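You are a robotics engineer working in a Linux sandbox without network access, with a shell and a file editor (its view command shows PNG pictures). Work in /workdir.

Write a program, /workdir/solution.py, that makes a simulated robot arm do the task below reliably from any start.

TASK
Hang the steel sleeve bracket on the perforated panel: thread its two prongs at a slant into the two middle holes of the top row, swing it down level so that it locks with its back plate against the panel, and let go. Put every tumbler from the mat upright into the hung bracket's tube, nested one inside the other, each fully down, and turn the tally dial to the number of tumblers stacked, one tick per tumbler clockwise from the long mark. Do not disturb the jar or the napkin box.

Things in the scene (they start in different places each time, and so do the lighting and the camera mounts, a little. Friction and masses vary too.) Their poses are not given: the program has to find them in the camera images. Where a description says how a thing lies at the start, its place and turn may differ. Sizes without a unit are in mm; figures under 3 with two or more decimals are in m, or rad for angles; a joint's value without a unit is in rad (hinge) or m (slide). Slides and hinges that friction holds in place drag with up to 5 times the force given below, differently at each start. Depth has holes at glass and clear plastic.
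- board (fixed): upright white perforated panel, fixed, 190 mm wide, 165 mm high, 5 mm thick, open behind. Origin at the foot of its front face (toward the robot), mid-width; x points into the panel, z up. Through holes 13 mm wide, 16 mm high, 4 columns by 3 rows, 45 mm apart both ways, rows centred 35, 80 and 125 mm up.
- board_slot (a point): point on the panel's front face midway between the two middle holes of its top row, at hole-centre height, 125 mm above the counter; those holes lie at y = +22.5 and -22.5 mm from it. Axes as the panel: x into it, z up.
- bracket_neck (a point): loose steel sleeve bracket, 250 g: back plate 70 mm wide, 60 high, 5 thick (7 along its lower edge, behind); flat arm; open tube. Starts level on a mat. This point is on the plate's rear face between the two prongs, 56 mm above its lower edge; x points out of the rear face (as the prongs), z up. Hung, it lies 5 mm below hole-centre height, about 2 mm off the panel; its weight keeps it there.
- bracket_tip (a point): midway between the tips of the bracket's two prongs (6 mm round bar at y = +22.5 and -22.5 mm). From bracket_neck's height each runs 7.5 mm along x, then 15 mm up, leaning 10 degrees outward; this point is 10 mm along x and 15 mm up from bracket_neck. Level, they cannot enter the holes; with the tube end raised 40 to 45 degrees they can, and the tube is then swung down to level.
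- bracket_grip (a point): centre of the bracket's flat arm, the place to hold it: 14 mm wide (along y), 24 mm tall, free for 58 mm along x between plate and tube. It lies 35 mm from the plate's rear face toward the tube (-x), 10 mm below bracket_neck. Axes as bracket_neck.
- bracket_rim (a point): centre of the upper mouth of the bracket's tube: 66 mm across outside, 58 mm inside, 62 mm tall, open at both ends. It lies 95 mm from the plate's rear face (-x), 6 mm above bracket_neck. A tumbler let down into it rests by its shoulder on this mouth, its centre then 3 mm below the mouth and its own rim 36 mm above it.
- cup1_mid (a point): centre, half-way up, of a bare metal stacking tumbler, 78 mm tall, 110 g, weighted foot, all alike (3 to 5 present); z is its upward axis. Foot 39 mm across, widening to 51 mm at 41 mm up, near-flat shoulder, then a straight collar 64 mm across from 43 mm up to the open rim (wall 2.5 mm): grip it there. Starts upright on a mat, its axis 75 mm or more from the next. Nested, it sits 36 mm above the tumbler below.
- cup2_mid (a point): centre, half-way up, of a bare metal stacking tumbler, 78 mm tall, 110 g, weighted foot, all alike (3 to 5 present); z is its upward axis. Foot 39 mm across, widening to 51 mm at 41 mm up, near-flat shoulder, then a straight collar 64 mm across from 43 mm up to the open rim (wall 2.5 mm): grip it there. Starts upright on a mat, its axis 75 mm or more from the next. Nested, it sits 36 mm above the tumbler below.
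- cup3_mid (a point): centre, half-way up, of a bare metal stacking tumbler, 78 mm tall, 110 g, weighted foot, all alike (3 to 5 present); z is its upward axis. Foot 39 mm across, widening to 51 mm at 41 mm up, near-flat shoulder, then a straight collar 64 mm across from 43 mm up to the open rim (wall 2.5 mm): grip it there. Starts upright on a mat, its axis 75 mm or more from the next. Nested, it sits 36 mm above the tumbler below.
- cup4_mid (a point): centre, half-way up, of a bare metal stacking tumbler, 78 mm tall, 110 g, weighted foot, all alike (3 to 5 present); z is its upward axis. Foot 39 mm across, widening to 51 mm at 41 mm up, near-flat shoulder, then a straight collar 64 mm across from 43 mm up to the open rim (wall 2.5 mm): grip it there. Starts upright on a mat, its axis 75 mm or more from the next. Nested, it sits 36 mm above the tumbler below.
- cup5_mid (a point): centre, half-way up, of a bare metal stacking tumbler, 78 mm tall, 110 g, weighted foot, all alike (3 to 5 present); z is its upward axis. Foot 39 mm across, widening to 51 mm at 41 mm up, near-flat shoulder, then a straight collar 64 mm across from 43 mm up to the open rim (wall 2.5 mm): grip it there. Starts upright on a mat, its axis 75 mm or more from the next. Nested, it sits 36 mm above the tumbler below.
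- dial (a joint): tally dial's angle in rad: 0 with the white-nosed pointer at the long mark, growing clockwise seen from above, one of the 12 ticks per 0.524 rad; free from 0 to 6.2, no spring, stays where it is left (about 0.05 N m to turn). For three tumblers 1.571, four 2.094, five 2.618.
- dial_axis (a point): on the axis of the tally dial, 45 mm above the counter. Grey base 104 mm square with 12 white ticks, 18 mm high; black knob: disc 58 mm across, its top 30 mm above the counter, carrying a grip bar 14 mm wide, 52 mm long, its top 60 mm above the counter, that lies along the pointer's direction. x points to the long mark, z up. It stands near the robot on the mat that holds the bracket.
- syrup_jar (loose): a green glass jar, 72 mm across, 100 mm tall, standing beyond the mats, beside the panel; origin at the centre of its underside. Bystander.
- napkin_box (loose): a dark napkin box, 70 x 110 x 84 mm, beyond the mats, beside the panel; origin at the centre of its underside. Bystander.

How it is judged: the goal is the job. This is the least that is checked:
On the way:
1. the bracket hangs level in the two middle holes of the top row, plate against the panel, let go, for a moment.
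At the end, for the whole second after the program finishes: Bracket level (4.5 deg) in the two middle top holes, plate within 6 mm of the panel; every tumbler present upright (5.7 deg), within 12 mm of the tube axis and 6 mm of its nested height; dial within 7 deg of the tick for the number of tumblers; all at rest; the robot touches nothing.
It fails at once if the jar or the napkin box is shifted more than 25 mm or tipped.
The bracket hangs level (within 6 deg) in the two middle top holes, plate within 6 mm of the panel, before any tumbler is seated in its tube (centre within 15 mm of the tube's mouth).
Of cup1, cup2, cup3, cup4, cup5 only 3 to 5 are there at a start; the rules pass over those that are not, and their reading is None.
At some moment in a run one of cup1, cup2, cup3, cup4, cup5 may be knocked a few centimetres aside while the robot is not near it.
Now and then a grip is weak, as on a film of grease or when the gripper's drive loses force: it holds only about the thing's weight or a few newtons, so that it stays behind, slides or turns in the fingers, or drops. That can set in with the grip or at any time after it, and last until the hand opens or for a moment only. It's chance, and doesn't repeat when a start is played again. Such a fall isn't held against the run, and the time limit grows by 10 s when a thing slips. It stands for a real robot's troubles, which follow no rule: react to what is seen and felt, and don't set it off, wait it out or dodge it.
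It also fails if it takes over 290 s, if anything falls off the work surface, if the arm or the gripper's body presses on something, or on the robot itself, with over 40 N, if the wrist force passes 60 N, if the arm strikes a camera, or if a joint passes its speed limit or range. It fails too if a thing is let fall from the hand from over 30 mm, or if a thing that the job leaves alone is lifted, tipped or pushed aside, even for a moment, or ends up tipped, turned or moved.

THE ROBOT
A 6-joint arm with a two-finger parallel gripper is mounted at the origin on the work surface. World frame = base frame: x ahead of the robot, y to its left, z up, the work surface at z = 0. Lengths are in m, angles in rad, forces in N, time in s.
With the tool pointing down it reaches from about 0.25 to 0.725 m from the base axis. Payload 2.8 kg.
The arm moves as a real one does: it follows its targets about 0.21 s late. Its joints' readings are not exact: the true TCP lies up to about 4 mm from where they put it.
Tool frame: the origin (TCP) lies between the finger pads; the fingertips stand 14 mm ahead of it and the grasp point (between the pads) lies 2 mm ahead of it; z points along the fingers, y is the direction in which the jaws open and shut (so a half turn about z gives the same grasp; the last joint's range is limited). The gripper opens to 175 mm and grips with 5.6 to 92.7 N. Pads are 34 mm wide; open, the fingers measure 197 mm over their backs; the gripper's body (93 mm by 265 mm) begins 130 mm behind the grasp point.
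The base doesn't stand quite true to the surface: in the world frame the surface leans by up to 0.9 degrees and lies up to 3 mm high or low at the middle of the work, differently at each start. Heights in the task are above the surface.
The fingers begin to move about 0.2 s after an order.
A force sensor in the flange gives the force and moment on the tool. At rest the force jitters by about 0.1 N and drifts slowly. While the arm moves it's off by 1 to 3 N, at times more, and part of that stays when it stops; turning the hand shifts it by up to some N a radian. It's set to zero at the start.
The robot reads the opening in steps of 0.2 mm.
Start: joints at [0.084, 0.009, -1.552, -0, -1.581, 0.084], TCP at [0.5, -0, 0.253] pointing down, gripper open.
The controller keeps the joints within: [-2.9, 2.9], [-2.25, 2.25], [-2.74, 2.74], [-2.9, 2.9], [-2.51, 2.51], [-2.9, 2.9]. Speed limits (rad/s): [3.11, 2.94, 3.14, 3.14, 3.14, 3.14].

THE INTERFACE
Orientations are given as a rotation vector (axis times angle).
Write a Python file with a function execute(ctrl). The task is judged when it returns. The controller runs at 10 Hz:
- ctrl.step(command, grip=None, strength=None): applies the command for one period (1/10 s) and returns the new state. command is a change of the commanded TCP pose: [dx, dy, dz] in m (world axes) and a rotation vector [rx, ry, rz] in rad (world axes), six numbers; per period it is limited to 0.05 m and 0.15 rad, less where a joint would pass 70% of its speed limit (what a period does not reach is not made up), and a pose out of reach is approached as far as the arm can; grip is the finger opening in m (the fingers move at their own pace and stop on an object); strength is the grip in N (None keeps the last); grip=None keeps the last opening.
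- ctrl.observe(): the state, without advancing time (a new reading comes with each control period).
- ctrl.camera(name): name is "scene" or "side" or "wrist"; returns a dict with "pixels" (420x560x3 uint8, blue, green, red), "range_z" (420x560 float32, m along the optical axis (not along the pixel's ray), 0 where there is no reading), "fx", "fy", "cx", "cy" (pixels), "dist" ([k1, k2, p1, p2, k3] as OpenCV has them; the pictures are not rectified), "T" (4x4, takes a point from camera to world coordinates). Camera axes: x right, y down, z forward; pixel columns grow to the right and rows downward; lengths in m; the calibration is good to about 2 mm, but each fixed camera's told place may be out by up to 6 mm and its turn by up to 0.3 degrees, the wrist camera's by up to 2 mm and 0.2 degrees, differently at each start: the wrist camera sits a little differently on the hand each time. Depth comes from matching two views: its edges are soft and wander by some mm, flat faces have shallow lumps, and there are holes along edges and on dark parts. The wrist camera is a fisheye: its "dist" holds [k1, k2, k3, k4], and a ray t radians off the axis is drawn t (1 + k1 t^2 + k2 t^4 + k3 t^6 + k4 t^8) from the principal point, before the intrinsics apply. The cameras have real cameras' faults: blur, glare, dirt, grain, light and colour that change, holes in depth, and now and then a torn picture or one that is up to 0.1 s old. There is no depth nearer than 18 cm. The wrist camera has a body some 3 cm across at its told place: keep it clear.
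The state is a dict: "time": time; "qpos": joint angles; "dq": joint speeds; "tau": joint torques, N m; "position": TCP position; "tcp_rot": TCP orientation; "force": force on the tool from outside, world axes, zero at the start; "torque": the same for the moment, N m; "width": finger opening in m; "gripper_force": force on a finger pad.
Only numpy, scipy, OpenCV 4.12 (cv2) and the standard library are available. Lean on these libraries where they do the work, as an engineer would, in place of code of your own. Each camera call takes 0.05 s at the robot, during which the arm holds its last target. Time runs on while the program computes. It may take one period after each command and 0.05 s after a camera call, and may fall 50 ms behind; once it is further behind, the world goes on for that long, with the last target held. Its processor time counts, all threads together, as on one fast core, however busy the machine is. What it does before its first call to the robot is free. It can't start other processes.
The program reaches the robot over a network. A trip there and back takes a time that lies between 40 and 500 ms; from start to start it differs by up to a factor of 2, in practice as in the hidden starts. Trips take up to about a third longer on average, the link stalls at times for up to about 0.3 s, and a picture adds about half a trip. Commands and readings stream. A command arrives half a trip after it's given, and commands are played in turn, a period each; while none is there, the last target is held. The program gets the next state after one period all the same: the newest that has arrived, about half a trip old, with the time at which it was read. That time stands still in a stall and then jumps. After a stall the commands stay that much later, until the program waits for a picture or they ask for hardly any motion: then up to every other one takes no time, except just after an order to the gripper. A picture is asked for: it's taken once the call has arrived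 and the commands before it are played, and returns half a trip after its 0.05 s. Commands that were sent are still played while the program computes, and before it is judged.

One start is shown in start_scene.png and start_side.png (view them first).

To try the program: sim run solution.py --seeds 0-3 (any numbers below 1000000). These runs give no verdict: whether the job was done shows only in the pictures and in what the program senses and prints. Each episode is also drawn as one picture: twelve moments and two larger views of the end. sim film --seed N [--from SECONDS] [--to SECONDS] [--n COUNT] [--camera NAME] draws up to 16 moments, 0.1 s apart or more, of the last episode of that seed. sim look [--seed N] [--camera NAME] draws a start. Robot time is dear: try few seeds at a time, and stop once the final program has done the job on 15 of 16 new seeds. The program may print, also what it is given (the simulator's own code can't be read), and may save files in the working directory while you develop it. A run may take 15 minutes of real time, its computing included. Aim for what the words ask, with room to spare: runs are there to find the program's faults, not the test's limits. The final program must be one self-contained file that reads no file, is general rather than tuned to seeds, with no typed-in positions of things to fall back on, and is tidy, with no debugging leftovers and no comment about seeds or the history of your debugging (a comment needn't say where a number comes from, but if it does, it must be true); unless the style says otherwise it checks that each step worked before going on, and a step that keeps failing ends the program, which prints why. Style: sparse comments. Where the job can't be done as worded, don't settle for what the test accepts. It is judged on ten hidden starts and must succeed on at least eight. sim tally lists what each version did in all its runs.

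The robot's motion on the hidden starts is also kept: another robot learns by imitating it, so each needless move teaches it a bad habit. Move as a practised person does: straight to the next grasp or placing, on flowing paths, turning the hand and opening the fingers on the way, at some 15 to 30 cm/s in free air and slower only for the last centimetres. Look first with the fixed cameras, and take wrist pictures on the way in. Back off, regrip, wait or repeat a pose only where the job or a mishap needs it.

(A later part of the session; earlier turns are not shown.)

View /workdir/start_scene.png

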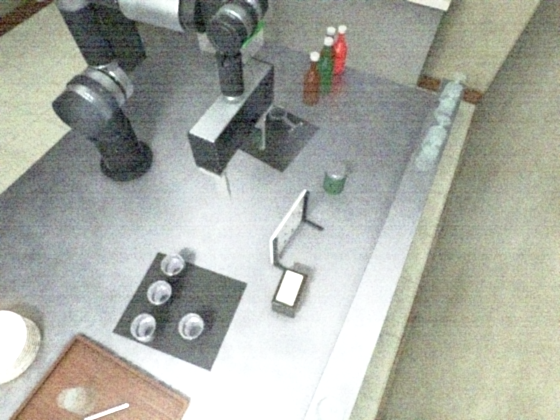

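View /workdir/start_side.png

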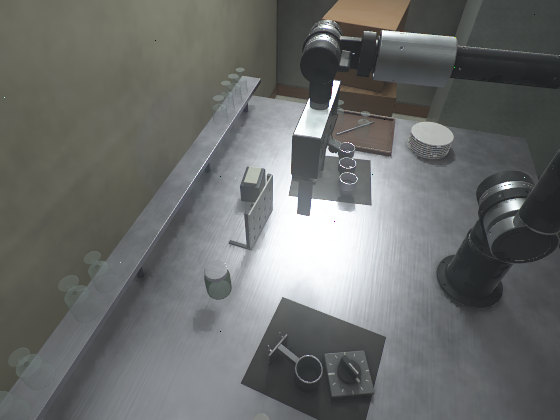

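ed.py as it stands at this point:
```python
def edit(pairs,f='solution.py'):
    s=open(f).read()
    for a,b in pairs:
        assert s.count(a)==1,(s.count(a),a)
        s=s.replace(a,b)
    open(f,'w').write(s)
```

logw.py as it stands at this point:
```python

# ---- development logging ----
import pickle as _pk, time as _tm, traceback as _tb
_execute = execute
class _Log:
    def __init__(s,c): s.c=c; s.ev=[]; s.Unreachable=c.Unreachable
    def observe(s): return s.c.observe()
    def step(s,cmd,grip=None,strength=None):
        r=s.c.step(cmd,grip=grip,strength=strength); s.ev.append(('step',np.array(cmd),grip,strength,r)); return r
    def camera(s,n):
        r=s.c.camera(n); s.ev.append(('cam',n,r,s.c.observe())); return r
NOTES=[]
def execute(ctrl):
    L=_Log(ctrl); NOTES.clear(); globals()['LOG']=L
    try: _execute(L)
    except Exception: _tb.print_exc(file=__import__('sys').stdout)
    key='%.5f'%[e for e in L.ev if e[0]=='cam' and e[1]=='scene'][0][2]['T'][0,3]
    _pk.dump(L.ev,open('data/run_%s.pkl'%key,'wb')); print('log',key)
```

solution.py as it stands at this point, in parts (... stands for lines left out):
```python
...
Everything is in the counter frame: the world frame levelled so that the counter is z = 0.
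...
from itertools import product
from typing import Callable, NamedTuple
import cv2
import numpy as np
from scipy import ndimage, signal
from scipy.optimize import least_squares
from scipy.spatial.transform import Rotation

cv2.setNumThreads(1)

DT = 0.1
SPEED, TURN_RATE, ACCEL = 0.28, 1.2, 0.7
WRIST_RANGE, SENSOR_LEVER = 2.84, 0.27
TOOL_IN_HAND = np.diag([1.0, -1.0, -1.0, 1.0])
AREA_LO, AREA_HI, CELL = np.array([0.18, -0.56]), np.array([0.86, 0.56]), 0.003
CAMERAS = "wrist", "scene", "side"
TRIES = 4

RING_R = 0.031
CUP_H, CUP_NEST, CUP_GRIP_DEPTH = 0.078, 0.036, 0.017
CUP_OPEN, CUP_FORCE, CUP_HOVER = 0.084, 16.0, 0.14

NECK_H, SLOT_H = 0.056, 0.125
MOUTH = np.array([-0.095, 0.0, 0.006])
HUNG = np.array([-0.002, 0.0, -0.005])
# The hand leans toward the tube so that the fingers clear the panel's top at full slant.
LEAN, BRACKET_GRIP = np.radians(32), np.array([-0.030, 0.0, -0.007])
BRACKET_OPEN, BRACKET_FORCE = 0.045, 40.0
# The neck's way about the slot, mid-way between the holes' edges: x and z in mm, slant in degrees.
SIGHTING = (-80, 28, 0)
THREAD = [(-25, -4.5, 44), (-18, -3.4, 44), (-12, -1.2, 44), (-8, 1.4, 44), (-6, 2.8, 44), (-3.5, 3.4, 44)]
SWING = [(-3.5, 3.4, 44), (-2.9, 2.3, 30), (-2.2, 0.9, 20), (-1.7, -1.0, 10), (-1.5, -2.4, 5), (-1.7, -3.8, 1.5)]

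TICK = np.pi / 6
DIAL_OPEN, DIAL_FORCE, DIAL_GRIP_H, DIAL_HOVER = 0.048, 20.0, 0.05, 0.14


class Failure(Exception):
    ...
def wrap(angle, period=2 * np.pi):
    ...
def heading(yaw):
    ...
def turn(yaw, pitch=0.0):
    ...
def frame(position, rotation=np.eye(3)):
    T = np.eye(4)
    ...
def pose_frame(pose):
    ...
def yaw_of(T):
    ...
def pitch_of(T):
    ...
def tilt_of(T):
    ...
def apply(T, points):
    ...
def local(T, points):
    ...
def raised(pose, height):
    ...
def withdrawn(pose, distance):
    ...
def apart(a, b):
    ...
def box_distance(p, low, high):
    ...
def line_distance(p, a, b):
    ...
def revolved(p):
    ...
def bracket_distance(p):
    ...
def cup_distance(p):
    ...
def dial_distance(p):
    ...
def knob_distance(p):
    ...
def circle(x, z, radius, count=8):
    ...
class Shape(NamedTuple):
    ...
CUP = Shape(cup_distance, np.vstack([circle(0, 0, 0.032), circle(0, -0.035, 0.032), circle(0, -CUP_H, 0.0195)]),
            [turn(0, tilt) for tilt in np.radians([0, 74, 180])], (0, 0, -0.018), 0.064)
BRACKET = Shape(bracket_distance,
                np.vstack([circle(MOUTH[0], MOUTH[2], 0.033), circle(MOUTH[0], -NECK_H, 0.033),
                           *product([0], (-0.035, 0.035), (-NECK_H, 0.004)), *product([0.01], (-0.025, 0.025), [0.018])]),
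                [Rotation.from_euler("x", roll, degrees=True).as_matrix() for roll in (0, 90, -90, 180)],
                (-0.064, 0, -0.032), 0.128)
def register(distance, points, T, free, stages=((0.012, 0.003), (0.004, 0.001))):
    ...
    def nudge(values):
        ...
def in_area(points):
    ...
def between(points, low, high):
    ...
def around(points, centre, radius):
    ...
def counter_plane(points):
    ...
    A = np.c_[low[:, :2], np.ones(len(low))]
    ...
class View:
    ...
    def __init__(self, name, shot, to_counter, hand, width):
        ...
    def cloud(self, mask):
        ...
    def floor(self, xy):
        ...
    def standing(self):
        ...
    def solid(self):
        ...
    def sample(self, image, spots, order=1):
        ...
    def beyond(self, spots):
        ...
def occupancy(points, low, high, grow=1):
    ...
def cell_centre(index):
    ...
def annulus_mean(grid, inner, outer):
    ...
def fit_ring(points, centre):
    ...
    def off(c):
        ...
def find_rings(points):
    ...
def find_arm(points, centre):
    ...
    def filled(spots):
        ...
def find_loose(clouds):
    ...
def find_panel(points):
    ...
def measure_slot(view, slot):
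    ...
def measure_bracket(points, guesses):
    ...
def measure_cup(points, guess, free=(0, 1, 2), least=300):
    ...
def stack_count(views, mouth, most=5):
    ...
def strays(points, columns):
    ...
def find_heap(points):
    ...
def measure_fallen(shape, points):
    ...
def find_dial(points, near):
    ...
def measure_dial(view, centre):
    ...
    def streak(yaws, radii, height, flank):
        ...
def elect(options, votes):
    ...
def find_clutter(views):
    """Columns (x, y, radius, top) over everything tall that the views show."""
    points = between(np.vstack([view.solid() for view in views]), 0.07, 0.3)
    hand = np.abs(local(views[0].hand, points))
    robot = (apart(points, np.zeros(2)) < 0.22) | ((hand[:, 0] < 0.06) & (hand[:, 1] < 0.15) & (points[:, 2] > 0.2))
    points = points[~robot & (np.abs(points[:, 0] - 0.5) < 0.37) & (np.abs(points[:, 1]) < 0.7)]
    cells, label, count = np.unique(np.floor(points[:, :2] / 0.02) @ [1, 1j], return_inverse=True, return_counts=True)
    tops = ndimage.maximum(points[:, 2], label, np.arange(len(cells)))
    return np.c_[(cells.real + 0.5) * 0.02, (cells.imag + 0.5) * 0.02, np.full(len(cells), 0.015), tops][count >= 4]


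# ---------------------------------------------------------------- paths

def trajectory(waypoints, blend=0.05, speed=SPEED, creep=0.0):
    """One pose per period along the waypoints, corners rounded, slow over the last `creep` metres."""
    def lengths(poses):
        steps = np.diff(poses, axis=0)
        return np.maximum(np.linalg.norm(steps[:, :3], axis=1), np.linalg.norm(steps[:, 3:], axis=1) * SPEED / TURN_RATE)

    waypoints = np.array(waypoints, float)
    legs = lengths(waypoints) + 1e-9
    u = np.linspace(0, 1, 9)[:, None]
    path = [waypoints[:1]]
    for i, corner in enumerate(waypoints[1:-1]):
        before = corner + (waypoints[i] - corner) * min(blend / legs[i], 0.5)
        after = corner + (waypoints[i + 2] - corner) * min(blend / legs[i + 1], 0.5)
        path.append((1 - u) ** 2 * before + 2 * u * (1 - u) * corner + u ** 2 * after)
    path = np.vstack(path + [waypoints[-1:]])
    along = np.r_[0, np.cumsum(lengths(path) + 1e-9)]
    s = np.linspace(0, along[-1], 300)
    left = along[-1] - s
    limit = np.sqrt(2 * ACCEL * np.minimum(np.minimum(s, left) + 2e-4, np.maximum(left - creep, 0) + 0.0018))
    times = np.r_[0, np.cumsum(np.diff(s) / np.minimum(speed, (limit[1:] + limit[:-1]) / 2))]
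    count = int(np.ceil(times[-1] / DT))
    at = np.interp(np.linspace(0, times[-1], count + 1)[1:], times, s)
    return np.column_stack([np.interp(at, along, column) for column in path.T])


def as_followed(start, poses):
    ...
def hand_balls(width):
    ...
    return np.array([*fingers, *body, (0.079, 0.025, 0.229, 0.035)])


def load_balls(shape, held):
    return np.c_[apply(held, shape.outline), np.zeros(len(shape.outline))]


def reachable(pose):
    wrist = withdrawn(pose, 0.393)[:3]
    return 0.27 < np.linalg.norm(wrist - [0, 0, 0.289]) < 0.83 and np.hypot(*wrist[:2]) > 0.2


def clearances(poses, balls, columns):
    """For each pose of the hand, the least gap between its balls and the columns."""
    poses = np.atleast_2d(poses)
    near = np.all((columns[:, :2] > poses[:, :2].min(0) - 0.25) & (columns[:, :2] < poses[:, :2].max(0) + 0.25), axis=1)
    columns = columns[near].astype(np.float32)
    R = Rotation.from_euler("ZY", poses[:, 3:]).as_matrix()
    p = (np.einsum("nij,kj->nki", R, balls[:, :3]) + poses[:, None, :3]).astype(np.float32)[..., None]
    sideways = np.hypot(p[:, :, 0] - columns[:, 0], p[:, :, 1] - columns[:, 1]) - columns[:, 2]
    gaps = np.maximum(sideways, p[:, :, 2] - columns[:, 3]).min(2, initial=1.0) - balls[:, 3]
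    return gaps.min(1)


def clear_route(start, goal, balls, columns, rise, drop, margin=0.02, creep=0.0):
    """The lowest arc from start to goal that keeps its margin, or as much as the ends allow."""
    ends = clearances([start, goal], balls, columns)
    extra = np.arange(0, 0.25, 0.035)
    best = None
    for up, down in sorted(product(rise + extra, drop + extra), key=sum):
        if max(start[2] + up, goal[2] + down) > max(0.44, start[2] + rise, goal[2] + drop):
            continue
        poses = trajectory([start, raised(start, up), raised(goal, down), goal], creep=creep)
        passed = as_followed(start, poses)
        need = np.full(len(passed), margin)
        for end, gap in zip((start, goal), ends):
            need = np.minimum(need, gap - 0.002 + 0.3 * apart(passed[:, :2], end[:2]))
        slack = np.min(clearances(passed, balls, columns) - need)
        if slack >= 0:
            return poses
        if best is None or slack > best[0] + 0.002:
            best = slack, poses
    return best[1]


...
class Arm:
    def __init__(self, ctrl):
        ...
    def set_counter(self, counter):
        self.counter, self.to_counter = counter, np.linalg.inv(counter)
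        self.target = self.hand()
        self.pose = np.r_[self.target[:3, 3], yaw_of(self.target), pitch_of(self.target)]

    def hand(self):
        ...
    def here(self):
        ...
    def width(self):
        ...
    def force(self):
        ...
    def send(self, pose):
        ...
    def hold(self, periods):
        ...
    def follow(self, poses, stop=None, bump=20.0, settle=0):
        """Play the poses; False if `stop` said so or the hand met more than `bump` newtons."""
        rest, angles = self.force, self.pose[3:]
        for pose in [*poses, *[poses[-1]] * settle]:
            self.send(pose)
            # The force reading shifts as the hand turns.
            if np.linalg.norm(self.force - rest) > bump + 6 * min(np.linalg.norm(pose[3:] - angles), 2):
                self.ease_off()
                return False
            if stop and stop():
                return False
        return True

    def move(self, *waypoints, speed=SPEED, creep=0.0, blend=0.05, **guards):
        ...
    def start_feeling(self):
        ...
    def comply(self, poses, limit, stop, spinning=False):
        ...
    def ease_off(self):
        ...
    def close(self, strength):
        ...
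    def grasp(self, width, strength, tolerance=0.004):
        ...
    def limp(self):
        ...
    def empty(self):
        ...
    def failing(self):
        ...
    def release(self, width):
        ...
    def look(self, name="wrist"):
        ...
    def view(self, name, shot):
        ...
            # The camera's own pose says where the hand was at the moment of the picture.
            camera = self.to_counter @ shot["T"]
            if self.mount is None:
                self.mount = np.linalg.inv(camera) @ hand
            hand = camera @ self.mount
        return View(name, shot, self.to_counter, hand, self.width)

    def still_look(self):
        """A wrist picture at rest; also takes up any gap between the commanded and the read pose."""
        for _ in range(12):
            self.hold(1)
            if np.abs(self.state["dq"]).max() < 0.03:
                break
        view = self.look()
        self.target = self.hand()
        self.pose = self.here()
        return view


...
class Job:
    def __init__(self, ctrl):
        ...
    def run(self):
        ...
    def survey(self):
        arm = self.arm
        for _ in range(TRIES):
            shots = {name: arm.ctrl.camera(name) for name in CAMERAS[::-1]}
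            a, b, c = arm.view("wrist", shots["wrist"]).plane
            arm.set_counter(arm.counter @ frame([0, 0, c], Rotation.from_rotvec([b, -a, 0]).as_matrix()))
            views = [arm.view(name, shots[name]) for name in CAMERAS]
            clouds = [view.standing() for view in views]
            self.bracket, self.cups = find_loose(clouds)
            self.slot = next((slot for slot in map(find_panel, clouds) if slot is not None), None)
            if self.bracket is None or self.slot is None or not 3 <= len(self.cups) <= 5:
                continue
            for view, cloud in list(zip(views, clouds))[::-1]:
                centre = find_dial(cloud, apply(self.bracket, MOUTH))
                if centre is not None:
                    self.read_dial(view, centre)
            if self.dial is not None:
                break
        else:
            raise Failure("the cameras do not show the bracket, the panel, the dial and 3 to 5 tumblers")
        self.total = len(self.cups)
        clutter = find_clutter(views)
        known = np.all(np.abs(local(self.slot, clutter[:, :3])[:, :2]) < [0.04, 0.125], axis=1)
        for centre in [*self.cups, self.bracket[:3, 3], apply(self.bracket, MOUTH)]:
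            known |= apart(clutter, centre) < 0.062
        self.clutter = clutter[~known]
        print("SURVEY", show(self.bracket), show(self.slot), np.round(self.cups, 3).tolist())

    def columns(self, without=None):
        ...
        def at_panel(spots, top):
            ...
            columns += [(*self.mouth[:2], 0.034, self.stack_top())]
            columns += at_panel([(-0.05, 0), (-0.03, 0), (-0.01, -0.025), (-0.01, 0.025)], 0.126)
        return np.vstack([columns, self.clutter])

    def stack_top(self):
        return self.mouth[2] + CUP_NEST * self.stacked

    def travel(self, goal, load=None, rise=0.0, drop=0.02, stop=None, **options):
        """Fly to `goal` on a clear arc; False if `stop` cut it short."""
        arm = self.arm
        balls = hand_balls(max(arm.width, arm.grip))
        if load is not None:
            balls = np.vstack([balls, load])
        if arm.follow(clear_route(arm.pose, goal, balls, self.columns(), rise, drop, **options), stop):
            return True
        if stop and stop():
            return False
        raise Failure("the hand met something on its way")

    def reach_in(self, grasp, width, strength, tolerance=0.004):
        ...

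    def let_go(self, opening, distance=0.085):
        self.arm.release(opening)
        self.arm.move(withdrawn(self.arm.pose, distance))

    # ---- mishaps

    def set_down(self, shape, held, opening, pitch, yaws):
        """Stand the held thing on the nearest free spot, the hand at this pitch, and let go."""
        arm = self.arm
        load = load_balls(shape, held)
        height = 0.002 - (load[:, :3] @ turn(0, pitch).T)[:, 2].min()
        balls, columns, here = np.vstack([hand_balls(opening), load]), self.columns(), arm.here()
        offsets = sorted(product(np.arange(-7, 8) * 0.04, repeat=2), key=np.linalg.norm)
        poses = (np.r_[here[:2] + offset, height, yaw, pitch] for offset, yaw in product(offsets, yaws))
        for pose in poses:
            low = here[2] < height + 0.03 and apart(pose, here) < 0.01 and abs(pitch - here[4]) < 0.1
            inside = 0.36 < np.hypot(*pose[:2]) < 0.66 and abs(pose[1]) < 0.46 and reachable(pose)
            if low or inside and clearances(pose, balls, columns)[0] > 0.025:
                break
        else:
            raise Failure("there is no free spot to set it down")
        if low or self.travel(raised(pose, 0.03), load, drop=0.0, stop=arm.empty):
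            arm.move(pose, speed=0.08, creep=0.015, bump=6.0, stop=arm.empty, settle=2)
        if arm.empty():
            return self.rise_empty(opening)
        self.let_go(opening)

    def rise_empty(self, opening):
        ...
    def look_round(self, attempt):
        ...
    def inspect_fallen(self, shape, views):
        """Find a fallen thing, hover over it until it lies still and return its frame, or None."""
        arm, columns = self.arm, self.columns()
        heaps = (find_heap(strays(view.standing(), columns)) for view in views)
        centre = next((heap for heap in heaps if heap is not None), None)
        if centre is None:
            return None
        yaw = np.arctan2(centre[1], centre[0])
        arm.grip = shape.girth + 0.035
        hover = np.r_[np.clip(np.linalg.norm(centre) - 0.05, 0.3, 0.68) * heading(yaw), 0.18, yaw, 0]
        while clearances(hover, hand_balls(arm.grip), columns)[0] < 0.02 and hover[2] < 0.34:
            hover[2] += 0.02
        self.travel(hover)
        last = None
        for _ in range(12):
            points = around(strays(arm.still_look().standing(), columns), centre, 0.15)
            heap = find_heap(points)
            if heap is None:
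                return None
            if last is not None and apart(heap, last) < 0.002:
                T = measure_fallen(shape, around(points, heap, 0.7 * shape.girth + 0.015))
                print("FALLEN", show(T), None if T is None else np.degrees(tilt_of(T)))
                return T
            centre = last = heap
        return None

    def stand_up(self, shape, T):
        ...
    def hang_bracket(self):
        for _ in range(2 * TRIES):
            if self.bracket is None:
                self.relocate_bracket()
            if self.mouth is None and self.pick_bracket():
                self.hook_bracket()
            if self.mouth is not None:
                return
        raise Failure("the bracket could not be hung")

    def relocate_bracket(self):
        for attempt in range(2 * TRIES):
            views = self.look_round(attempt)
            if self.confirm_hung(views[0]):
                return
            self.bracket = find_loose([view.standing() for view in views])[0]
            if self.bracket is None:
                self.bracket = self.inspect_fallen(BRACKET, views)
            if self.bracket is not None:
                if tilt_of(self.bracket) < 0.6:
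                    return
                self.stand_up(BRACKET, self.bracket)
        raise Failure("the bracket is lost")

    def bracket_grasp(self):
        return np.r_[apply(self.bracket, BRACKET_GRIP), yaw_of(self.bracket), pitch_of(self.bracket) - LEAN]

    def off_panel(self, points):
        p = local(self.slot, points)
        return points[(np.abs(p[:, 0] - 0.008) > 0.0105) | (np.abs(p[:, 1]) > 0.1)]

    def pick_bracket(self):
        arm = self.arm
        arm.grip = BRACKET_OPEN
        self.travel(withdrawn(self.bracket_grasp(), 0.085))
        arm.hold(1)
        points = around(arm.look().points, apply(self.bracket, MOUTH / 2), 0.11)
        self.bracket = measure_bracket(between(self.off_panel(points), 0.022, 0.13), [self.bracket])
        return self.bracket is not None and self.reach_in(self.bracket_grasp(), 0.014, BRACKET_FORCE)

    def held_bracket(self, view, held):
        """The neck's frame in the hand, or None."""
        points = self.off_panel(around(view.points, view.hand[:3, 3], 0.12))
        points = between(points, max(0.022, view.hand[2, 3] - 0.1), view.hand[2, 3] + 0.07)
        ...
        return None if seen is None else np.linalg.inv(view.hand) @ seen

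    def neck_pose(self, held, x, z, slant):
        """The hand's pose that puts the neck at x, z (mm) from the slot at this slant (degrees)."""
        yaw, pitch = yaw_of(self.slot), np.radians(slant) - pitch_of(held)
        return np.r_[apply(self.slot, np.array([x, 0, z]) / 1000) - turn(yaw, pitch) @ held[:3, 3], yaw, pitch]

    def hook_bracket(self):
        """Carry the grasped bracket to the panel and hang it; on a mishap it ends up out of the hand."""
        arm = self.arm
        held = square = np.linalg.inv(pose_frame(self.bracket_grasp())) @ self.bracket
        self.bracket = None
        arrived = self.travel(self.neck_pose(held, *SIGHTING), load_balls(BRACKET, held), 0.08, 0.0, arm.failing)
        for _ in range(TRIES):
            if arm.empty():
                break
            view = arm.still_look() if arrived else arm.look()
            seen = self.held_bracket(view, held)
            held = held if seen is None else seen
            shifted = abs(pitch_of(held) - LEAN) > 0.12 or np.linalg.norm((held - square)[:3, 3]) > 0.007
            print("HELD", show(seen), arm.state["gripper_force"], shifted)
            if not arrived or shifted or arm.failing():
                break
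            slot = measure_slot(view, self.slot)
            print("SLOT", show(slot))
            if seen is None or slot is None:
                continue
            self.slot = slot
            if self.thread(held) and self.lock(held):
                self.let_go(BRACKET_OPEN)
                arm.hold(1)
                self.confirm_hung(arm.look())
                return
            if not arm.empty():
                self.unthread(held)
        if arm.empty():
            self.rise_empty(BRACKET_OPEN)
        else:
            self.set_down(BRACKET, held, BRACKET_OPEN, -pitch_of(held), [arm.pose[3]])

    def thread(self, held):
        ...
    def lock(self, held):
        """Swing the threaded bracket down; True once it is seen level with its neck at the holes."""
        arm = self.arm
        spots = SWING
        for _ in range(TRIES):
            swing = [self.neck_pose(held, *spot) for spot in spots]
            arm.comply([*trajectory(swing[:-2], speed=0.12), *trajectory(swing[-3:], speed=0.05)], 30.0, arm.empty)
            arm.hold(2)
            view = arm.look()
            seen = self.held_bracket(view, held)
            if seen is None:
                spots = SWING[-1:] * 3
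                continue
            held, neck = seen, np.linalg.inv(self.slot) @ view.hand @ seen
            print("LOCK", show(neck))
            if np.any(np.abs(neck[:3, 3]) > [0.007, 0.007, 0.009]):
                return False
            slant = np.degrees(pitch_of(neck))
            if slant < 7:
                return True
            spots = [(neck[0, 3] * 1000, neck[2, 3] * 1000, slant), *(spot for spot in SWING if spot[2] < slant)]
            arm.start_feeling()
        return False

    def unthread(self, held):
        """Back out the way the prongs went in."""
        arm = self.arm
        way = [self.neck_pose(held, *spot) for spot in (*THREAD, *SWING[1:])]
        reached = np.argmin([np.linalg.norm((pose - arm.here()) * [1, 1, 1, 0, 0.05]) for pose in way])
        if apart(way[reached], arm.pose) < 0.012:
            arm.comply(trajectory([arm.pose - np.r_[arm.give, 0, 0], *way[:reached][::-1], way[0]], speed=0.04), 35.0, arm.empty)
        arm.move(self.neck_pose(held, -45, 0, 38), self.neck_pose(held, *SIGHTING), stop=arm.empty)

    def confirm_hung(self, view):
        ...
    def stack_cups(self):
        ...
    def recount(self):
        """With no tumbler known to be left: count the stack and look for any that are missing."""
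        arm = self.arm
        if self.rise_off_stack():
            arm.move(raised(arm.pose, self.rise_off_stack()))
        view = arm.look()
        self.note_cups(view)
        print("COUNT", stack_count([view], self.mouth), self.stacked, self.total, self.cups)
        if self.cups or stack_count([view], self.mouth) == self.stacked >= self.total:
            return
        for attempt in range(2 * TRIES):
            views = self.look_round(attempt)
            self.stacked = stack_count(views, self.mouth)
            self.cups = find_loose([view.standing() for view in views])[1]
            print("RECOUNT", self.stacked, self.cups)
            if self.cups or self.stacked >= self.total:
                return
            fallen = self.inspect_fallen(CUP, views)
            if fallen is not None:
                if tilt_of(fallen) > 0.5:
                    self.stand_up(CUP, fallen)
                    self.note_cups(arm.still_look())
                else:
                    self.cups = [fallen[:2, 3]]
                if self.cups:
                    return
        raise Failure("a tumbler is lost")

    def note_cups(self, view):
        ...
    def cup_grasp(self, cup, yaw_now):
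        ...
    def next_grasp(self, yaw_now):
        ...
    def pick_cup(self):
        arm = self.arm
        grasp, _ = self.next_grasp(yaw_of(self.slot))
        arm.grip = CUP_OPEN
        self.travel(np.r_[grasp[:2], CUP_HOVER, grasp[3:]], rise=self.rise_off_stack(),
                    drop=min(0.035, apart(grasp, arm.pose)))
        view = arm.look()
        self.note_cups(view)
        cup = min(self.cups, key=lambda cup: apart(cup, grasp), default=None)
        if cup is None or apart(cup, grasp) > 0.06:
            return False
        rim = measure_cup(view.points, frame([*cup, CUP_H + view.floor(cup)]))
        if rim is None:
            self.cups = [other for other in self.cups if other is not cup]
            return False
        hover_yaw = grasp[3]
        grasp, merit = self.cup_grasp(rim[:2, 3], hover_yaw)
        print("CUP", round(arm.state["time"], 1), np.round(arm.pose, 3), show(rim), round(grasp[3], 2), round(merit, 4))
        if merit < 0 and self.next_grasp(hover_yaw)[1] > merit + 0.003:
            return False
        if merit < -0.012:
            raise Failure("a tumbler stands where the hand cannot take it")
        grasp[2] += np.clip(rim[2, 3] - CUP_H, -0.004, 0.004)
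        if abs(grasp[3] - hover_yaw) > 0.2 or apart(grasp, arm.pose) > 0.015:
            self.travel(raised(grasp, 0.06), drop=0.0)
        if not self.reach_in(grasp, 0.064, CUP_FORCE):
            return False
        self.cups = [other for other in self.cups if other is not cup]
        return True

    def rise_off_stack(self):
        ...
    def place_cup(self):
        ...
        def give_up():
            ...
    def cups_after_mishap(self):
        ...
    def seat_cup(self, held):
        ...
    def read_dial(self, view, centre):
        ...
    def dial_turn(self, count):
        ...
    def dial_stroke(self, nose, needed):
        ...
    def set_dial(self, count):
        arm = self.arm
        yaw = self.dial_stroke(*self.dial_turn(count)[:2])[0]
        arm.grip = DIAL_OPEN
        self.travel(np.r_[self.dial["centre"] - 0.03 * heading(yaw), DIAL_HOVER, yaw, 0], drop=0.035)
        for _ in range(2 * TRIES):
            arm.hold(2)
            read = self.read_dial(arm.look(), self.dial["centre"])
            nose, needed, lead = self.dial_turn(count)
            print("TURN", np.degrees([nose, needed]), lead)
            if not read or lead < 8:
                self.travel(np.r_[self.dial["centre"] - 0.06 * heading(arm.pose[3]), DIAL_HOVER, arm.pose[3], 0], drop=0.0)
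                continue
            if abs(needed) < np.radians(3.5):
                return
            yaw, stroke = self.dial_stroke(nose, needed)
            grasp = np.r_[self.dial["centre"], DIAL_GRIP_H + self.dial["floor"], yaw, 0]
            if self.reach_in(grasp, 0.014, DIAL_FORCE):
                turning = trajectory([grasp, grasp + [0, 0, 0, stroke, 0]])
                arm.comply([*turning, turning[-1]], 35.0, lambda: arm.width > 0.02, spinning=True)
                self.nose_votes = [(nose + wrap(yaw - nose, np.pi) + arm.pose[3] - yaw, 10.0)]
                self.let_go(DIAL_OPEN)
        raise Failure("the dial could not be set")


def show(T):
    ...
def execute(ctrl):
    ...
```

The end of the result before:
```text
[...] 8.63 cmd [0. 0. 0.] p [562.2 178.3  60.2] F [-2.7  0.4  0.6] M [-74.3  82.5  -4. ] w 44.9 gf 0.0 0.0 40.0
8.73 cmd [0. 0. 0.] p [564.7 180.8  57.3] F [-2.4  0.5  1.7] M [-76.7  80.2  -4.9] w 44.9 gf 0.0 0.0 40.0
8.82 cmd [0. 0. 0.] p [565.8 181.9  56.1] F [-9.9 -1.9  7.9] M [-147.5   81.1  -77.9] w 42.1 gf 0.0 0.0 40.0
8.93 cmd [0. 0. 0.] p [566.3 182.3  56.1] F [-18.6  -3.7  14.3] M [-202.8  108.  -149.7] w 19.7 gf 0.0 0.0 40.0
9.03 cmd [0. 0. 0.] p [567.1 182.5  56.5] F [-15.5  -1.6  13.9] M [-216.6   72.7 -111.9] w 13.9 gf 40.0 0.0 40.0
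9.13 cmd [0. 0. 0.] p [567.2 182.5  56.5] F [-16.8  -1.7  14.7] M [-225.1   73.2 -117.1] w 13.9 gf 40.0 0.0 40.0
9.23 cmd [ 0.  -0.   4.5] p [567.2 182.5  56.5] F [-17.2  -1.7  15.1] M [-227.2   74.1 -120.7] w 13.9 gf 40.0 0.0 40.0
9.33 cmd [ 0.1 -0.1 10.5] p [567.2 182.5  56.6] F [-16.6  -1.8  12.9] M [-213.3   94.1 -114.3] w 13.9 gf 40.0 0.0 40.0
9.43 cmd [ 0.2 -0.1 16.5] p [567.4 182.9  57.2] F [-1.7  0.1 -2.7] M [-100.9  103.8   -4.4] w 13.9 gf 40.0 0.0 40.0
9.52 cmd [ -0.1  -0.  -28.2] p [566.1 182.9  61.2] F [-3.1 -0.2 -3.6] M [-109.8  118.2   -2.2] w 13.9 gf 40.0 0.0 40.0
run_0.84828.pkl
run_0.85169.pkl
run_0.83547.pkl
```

```bash
cd /workdir; sim film --seed 7 --from 37.8 --to 39.23 --n 8 --camera wrist; sim film --seed 7 --from 28.1 --to 29.6 --n 12 --camera scene
```

```text
picture: /workdir/pics/part_1_7.png
picture: /workdir/pics/part_2_7.png
```

View /workdir/pics/part_1_7.png

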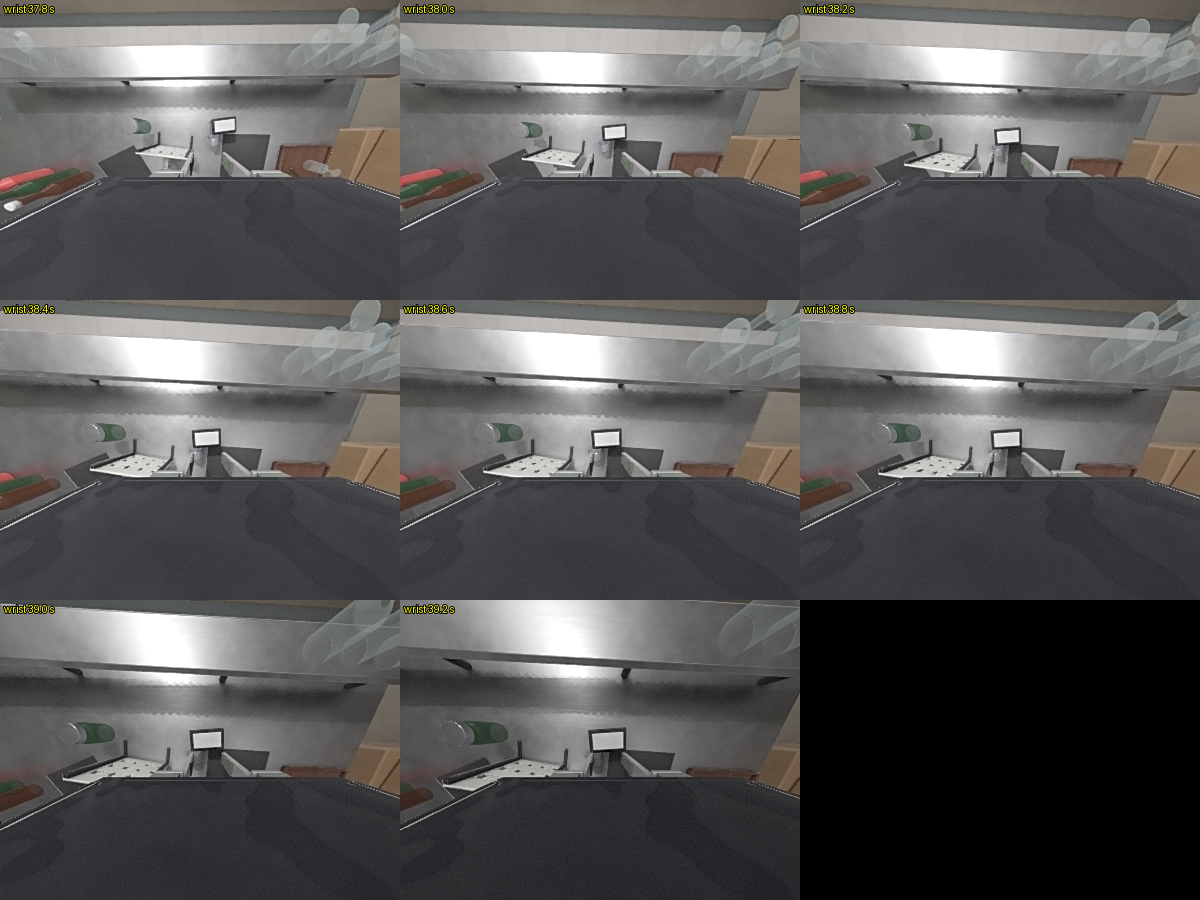

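```bash
cd /workdir; python3 - <<'E'
from ed import edit
edit([
# reach
("""def reachable(pose):
    wrist = withdrawn(pose, 0.393)[:3]
    return 0.27 < np.linalg.norm(wrist - [0, 0, 0.289]) < 0.83 and np.hypot(*wrist[:2]) > 0.2
""",""""""),
("""def trajectory(waypoints""","""def stretch(poses):
    \"\"\"The distance from the arm's shoulder to its wrist.\"\"\"
    x, y, z, yaw, pitch = np.transpose(poses)
    out = HAND_LENGTH * np.sin(pitch)
    return np.linalg.norm([x + out * np.cos(yaw), y + out * np.sin(yaw), z + HAND_LENGTH * np.cos(pitch) - SHOULDER_H], axis=0)


def reachable(poses):
    return np.all((stretch(poses) > 0.25) & (stretch(poses) < FULL_STRETCH - 0.012))


def trajectory(waypoints"""),
("WRIST_RANGE, SENSOR_LEVER = 2.84, 0.27\n","SHOULDER_H, FULL_STRETCH, HAND_LENGTH, SENSOR_LEVER = 0.289, 0.847, 0.393, 0.27\nWRIST_RANGE = 2.84\n"),
("""    times = np.r_[0, np.cumsum(np.diff(s) / np.minimum(speed, (limit[1:] + limit[:-1]) / 2))]
""","""    # Near full stretch the elbow must turn fast.
    limit = np.minimum(limit, SPEED * np.clip((FULL_STRETCH - np.interp(s, along, stretch(path))) / 0.06, 0.25, 1))
    times = np.r_[0, np.cumsum(np.diff(s) / np.minimum(speed, (limit[1:] + limit[:-1]) / 2))]
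"""),
("""    extra = np.arange(0, 0.25, 0.035)
    best = None
    for up, down in sorted(product(rise + extra, drop + extra), key=sum):
        if max(start[2] + up, goal[2] + down) > max(0.44, start[2] + rise, goal[2] + drop):
            continue
        poses = trajectory([start, raised(start, up), raised(goal, down), goal], creep=creep)
        passed = as_followed(start, poses)
""","""    extra = np.arange(0, 0.25, 0.035)
    best = None
    for up, down in sorted(product(rise + extra, drop + extra), key=sum):
        corners = raised(start, up), raised(goal, down)
        if best and (max(corner[2] for corner in corners) > 0.44 or not reachable(corners)):
            continue
        poses = trajectory([start, *corners, goal])
        passed = as_followed(start, poses)
"""),
("rise, drop, margin=0.02, creep=0.0):","rise, drop, margin=0.02):"),
("drop=0.02, stop=None, **options):","drop=0.02, stop=None):"),
("self.columns(), rise, drop, **options)","self.columns(), rise, drop)"),
("""        arm = self.arm
        balls = hand_balls(max(arm.width, arm.grip))
""","""        arm = self.arm
        if not reachable(goal):
            raise Failure("a thing lies out of reach")
        balls = hand_balls(max(arm.width, arm.grip))
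"""),
("""            if np.linalg.norm(self.force - rest) > bump + 6 * min(np.linalg.norm(pose[3:] - angles), 2):
""","""            allowed = bump + 6 * min(np.linalg.norm(pose[3:] - angles), 2)
            if np.linalg.norm(self.force - rest) > allowed and np.linalg.norm(self.force) > np.linalg.norm(rest):
"""),
("""    def still_look(self):""","""    def passing_look(self):
        \"\"\"A wrist picture as the hand comes to rest; retaken at rest if the hand is not where it was sent.\"\"\"
        view = self.look()
        on_course = np.all(np.abs(self.here() - self.pose) < [0.008, 0.008, 0.02, 0.05, 0.04])
        return view if on_course else self.still_look()

    def still_look(self):"""),
("points = around(arm.look().points, apply(self.bracket, MOUTH / 2), 0.11)","points = around(arm.passing_look().points, apply(self.bracket, MOUTH / 2), 0.11)"),
("""        view = arm.look()
        self.note_cups(view)
        cup =""","""        view = arm.passing_look()
        self.note_cups(view)
        cup ="""),
("""            view = arm.look()
            guesses""","""            view = arm.passing_look()
            guesses"""),
("read = self.read_dial(arm.look(), ","read = self.read_dial(arm.passing_look(), "),
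("""        self.target = self.hand()
        self.pose = self.here()
        return view""","""        print("   sync", round(self.state["time"], 1), np.round((self.here() - self.pose) * 1e3, 1))
        self.target = self.hand()
        self.pose = self.here()
        return view"""),
("if merit < -0.012:","if merit < -0.005:"),
# finer clutter
("""    cells, label, count = np.unique(np.floor(points[:, :2] / 0.02) @ [1, 1j], return_inverse=True, return_counts=True)
""","""    cells, label, count = np.unique(np.round(points[:, :2] / 0.012) @ [1, 1j], return_inverse=True, return_counts=True)
"""),
("np.c_[(cells.real + 0.5) * 0.02, (cells.imag + 0.5) * 0.02, np.full(len(cells), 0.015), tops][count >= 4]","np.c_[cells.real * 0.012, cells.imag * 0.012, np.where(tops > 0.15, 0.025, 0.007), tops][count >= 3]"),
("""    near = np.all((columns[:, :2] > poses[:, :2].min(0) - 0.25) & (columns[:, :2] < poses[:, :2].max(0) + 0.25), axis=1)
    columns = columns[near].astype(np.float32)
""","""    reach = np.where(columns[:, 3] > poses[:, 2].min() + 0.04, 0.28, 0.16)
    columns = columns[apart(poses[:, None], columns).min(0) < reach].astype(np.float32)
"""),
# lean choice
("""# The hand leans toward the tube so that the fingers clear the panel's top at full slant.
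LEAN, BRACKET_GRIP = np.radians(32), np.array([-0.030, 0.0, -0.007])
""","""# The hand leans toward the tube, so that it stands nearly upright while the bracket is slanted.
LEANS = np.radians([32, 26, 20, 14, 8, 0, -12])
"""),
("SIGHTING = (-80, 28, 0)\n",""),
("""    def bracket_grasp(self):
        return np.r_[apply(self.bracket, BRACKET_GRIP), yaw_of(self.bracket), pitch_of(self.bracket) - LEAN]
""","""    def bracket_grasp(self):
        \"\"\"The grasp with the most lean that leaves the gripper room; with less lean it sits nearer the tube.\"\"\"
        balls, columns = hand_balls(BRACKET_OPEN), self.columns()
        grasps, gaps = [], []
        for lean in LEANS:
            grip = np.array([np.interp(lean, np.radians([8, 32]), [-0.0385, -0.030]), 0, -0.007])
            grasp = np.r_[apply(self.bracket, grip), yaw_of(self.bracket), pitch_of(self.bracket) - lean]
            way = [grasp, withdrawn(grasp, 0.085)]
            grasps.append(grasp)
            gaps.append(min(clearances(way, balls, columns).min(), 0.004) if reachable(way) else -1)
        print("LEAN", np.round(np.array(gaps) * 1e3))
        if max(gaps) < -0.008:
            raise Failure("the bracket lies where the hand cannot take it")
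        return grasps[np.argmax(gaps)]
"""),
("""            if self.mouth is None and self.pick_bracket():
                self.hook_bracket()
""","""            if self.mouth is None:
                held = self.pick_bracket()
                if held is not None:
                    self.hook_bracket(held)
"""),
("""    def pick_bracket(self):
""","""    def pick_bracket(self):
        \"\"\"Returns the neck's frame in the hand, or None.\"\"\"
"""),
("""        return self.bracket is not None and self.reach_in(self.bracket_grasp(), 0.014, BRACKET_FORCE)
""","""        if self.bracket is None:
            return None
        grasp = self.bracket_grasp()
        if not self.reach_in(grasp, 0.014, BRACKET_FORCE):
            return None
        held, self.bracket = np.linalg.inv(pose_frame(grasp)) @ self.bracket, None
        return held
"""),
("""    def hook_bracket(self):""","""    def sighting_pose(self, held):
        \"\"\"Level before the panel, the further back the less the hand leans, so the camera sees its face.\"\"\"
        return self.neck_pose(held, -80 - 210 * max(LEANS[0] - pitch_of(held), 0), 28, 0)

    def can_hang(self, held):
        \"\"\"Whether, held like this, the slanted bracket is in reach and the fingers clear the panel's top.\"\"\"
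        pose = self.neck_pose(held, *THREAD[-1])
        edge = local(pose_frame(pose), apply(self.slot, np.array([0, 0, 0.04])))
        return edge[0] > 0.0195 and -0.012 < local(held, np.zeros(3))[2] < 0 and reachable(pose)

    def hook_bracket(self, held):"""),
("""        held = square = np.linalg.inv(pose_frame(self.bracket_grasp())) @ self.bracket
        self.bracket = None
        arrived = self.travel(self.neck_pose(held, *SIGHTING), load_balls(BRACKET, held), 0.08, 0.0, arm.failing)
""","""        arrived = self.travel(self.sighting_pose(held), load_balls(BRACKET, held), 0.08, 0.0, arm.failing)
"""),
("""            shifted = abs(pitch_of(held) - LEAN) > 0.12 or np.linalg.norm((held - square)[:3, 3]) > 0.007
            print("HELD", show(seen), arm.state["gripper_force"], shifted)
            if not arrived or shifted or arm.failing():
""","""            print("HELD", show(seen), arm.state["gripper_force"], self.can_hang(held))
            if not arrived or arm.failing() or not self.can_hang(held):
"""),
("self.neck_pose(held, *SIGHTING), stop","self.sighting_pose(held), stop"),
("self.set_down(BRACKET, held, BRACKET_OPEN, -pitch_of(held), [arm.pose[3]])","self.set_down(BRACKET, held, BRACKET_OPEN, -pitch_of(held), [arm.pose[3]], -LEANS[0])"),
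("opening, pitch, yaws):","opening, pitch, yaws, next_pitch=0.0):"),
("""the hand at this pitch, and let go.\"\"\"""","""the hand at this pitch, with room for the next grasp.\"\"\""""),
("""            if low or inside and clearances(pose, balls, columns)[0] > 0.025:
""","""            if low or inside and min(clearances(pose, balls, columns)[0],
                                     clearances(np.r_[pose[:4], next_pitch], hand_balls(opening), columns)[0]) > 0.025:
"""),
("    shape.girth","    shape.girth") if 0 else ("        if low or self.travel(raised(pose, 0.03)","        print('SETDOWN', np.round(pose, 3), low)\n        if low or self.travel(raised(pose, 0.03)"),
])
E
cat > logw.py <<'E'

# ---- development logging ----
import pickle as _pk, time as _tm, traceback as _tb
_execute = execute
class _Log:
    def __init__(s,c): s.c=c; s.ev=[]; s.Unreachable=c.Unreachable
    def observe(s): return s.c.observe()
    def step(s,cmd,grip=None,strength=None):
        r=s.c.step(cmd,grip=grip,strength=strength); s.ev.append(('step',np.array(cmd),grip,strength,r)); return r
    def camera(s,n):
        r=s.c.camera(n); s.ev.append(('cam',n,r,s.c.observe())); return r
def execute(ctrl):
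    L=_Log(ctrl)
    try: _execute(L)
    except Exception: _tb.print_exc(file=__import__('sys').stdout)
    finally:
        key='%.5f'%[e for e in L.ev if e[0]=='cam' and e[1]=='scene'][0][2]['T'][0,3]
        _pk.dump(L.ev,open('data/run_%s.pkl'%key,'wb')); print('log',key)
E
(cat solution.py; echo "PLAN={1:15,4:18}"; cat inj.py logw.py) > dev.py; sim run dev.py --seeds 6,8
```

```text
seed 6: ran (79.68 s, 2.5 s of it while the program computed)
  peaks (forces smoothed over 0.04 s; joint_speed as a share of its limit): {'wrist_N': 13.74, 'joint_speed': 0.69}
  printed:
    DIAL [0.4232 0.1967] [85.  78.9] [ 0. -1.  0. 31.] [57. -5.]
    DIAL [0.4233 0.1913] [ 85.5 -95.6] [ 0. -1. -3. 15.] [-3.  5.]
    SURVEY [603.4, 247.4, 56.0, 24.0, 0.0, 0.0] [591.3, 45.9, 125.0, 0.8, 0.0, 0.0] [[0.522, -0.12], [0.585, -0.288], [0.562, -0.21]]
    LEAN [-2. -0. -8. -4. -1.  0.  4.]
    LEAN [-4. -0. -8. -6. -3. -2.  3.]
    INJECT 1 5.0 [0.54646427 0.21623502 0.1285028 ]
    HELD None 0.0 False
    SETDOWN [0.429 0.049 0.051 0.159 0.209] False
       sync 6.3 [-0.   0.1 -2.8 -0.4 -0.4]
    HUNG None
       sync 8.3 [0.  0.4 3.  1.3 1. ]
       sync 8.6 [ 0.1 -0.4  0.1 -0.7 -1.1]
    FALLEN [529.5, 42.0, 16.5, 16.2, -4.9, 179.5] 175.10187958366353
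    SETDOWN [ 0.385  0.023  0.037 -1.52   0.576] False
       sync 18.8 [-0.5 -1.1  0.6  9.7 11.2]
    HUNG None
       sync 20.6 [ 0.3  0.2  0.3  0.9 -1.5]
       sync 20.9 [-0.2  0.  -0.4  0.2  0.3]
    FALLEN [448.4, 55.6, 35.0, -2.2, -0.9, -89.5] 89.50768495788519
    SETDOWN [ 0.383  0.025  0.026  1.115 -0.781] False
       sync 30.8 [-0.2 -0.5  0.2 -1.2 -0.9]
    HUNG None
    LEAN [4. 4. 4. 4. 4. 4. 4.]
    LEAN [4. 4. 4. 4. 4. 4. 4.]
    HELD [29.8, -0.2, -10.8, -0.1, 31.8, -0.1] 6.196715533733368 True
    SETDOWN [ 0.406  0.017  0.052 -0.471 -0.555] True
       sync 37.3 [-0.  -0.1 -0.2  5.1  3.7]
    HUNG None
    LEAN [4. 4. 4. 4. 4. 4. 4.]
    LEAN [4. 4. 4. 4. 4. 4. 4.]
       sync 41.6 [-0.2  0.6  0.5  0.9  0.1]
    HELD [29.3, 0.1, -11.5, -0.1, 32.4, 0.0] 39.998860359191895 True
    SLOT [586.5, 41.3, 125.2, 0.5, 0.0, 0.0]
    LOCK [-1.6, -0.0, -3.4, -0.1, 2.3, -0.2]
    HUNG [-2.1, -0.6, -4.9, -0.2, -0.3, 0.4]
    DIAL [0.4238 0.1911] [84.5 78.2] [15.  1. 10. 31.] [109.  -4.]
    TURN [ 78.21176535 186.28823465] 61.535828
    DIAL [0.4244 0.1933] [ 84.  -96.4] [10. -1.  2. 35.] [112.  -9.]
    TURN [-96.35982448   0.35982448] 86.667465
    CUP 58.3 [ 0.522 -0.12   0.14   0.271  0.   ] [521.1, -121.9, 79.7, 0.0, 0.0, 0.0] 1.14 0.0094
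    PLACE [0.1, -0.3, 16.1, 0.0, 0.2, -0.0] None 0 0.064428
       seated [-0.4 -0.1 -0.3] [0. 0. 0.]
    CUP 65.6 [ 0.558 -0.205  0.14  -0.864  0.   ] [559.0, -207.8, 79.4, 0.0, 0.0, 0.0] -0.86 0.012
    PLACE [-0.8, 0.6, 16.2, -0.0, -1.0, -0.0] [ 0.2  0.3 -1.5] 1 0.06473999999999999
       seated [0.9 0.3 1. ] [0. 0. 0.]
    CUP 72.5 [ 0.604 -0.255  0.14   0.009  0.   ] [603.3, -256.7, 79.9, 0.0, 0.0, 0.0] 0.01 0.012
    PLACE [-0.5, -0.1, 15.8, 0.0, -0.1, 0.0] [-2.2 -0.5 -2. ] 2 0.063336
       seated [ 0.6 -0.2  0.9] [0. 0. 0.]
    COUNT 3 3 3 []
    done: 3 tumblers stacked and tallied
    log 0.84828
seed 8: ran (70.18 s, 0.76 s of it while the program computed)
  peaks (forces smoothed over 0.04 s; joint_speed as a share of its limit): {'wrist_N': 12.56, 'joint_speed': 0.49}
  printed:
    DIAL [0.3931 0.2373] [86.  54.8] [-6. -0.  0. 42.] [76. -6.]
    SURVEY [573.7, 268.9, 56.0, 20.0, 0.0, 0.0] [606.7, 89.4, 125.0, 6.0, 0.0, 0.0] [[0.505, -0.167], [0.613, -0.206], [0.491, -0.348], [0.494, -0.244], [0.613, -0.306]]
    LEAN [ 4.  4.  4.  4.  4.  0. -3.]
    LEAN [ 4.  4.  4.  4.  3. -0. -3.]
    INJECT 1 4.9917 [0.54012665 0.24035809 0.12212421]
    HELD None 0.0 True
       sync 6.7 [ 0.1 -0.1  0.1  0.  -0.7]
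    HUNG None
    LEAN [4. 4. 4. 4. 4. 4. 4.]
    LEAN [4. 4. 4. 4. 4. 4. 3.]
       sync 11.3 [ 0.2  0.1  0.4  0.1 -0.4]
    HELD [28.6, -0.0, -10.6, 0.0, 31.6, 0.5] 39.93241846561432 True
    SLOT [602.1, 82.9, 125.2, 5.7, 0.0, 0.0]
    LOCK [-5.2, 0.3, -3.6, -0.2, 2.3, -0.8]
    HUNG [-2.2, 0.5, -5.0, -0.3, -0.5, -0.2]
    CUP 19.5 [ 0.505 -0.167  0.14   0.797  0.   ] [504.0, -168.8, 79.5, 0.0, 0.0, 0.0] 0.88 0.0117
    PLACE [-0.1, 0.7, 15.5, 0.0, -0.0, -0.0] None 0 0.063024
       seated [ 0.1 -1.  -0.1] [0. 0. 0.]
    CUP 26.3 [ 0.613 -0.198  0.14   1.234  0.   ] [614.0, -199.6, 79.0, 0.0, 0.0, 0.0] 1.23 0.012
    INJECT 4 28.7833 [ 0.58470205 -0.12113192  0.17847787]
       sync 30.4 [ 0.2 -0.4 -0.2 -0.3 -0.6]
    CUP 31.7 [ 0.538 -0.01   0.14   0.274  0.   ] [537.1, -11.9, 79.6, 0.0, 0.0, 0.0] 0.27 0.0042
    PLACE [-0.4, 0.7, 15.5, 0.0, -0.0, 0.0] [-0.2 -0.1 -1.1] 1 0.06349199999999999
       seated [-0.2  0.3 -0.6] [0. 0. 0.]
    CUP 38.2 [ 0.494 -0.244  0.14   0.099  0.   ] [493.6, -246.0, 79.3, 0.0, 0.0, 0.0] 0.1 0.012
    PLACE [-0.2, 0.6, 15.9, 0.0, -0.0, 0.0] [-0.3  0.2  1.4] 2 0.06411599999999999
       seated [ 0.1 -0.4  0.9] [0. 0. 0.]
    CUP 45.6 [ 0.616 -0.264  0.14   0.099  0.   ] [617.0, -265.2, 79.2, 0.0, 0.0, 0.0] 0.1 0.012
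    PLACE [-0.6, 0.7, 15.6, -0.0, -0.4, 0.0] [-0.6 -0.1 -0.6] 3 0.064428
       seated [ 1.2 -0.9  1.5] [0. 0. 0.]
    CUP 53.5 [ 0.49  -0.349  0.14   0.099  0.   ] [490.4, -350.6, 79.0, 0.0, 0.0, 0.0] 0.1 0.012
    PLACE [-0.4, 0.8, 15.7, -0.0, -0.1, -0.0] [-0.7  0.1  0.3] 4 0.0624
       seated [ 0.4 -0.2  1. ] [0. 0. 0.]
    COUNT 5 5 5 []
    DIAL [0.3977 0.2418] [85.5 52.5] [-19.  -1.   2.  59.] [163.  -2.]
    TURN [ 52.46448965 153.03551035] 99.48709487915039
    DIAL [0.399  0.2443] [  86.  -155.2] [-5.  0. -1. 44.] [119.  -4.]
    TURN [-155.16937797    1.16937797] 129.2853240966797
    done: 5 tumblers stacked and tallied
    log 0.87390
seed 6 drawn, picture: /workdir/pics/film_17_6.png
seed 8 drawn, picture: /workdir/pics/film_17_8.png
2 run
```

View /workdir/pics/film_17_6.png

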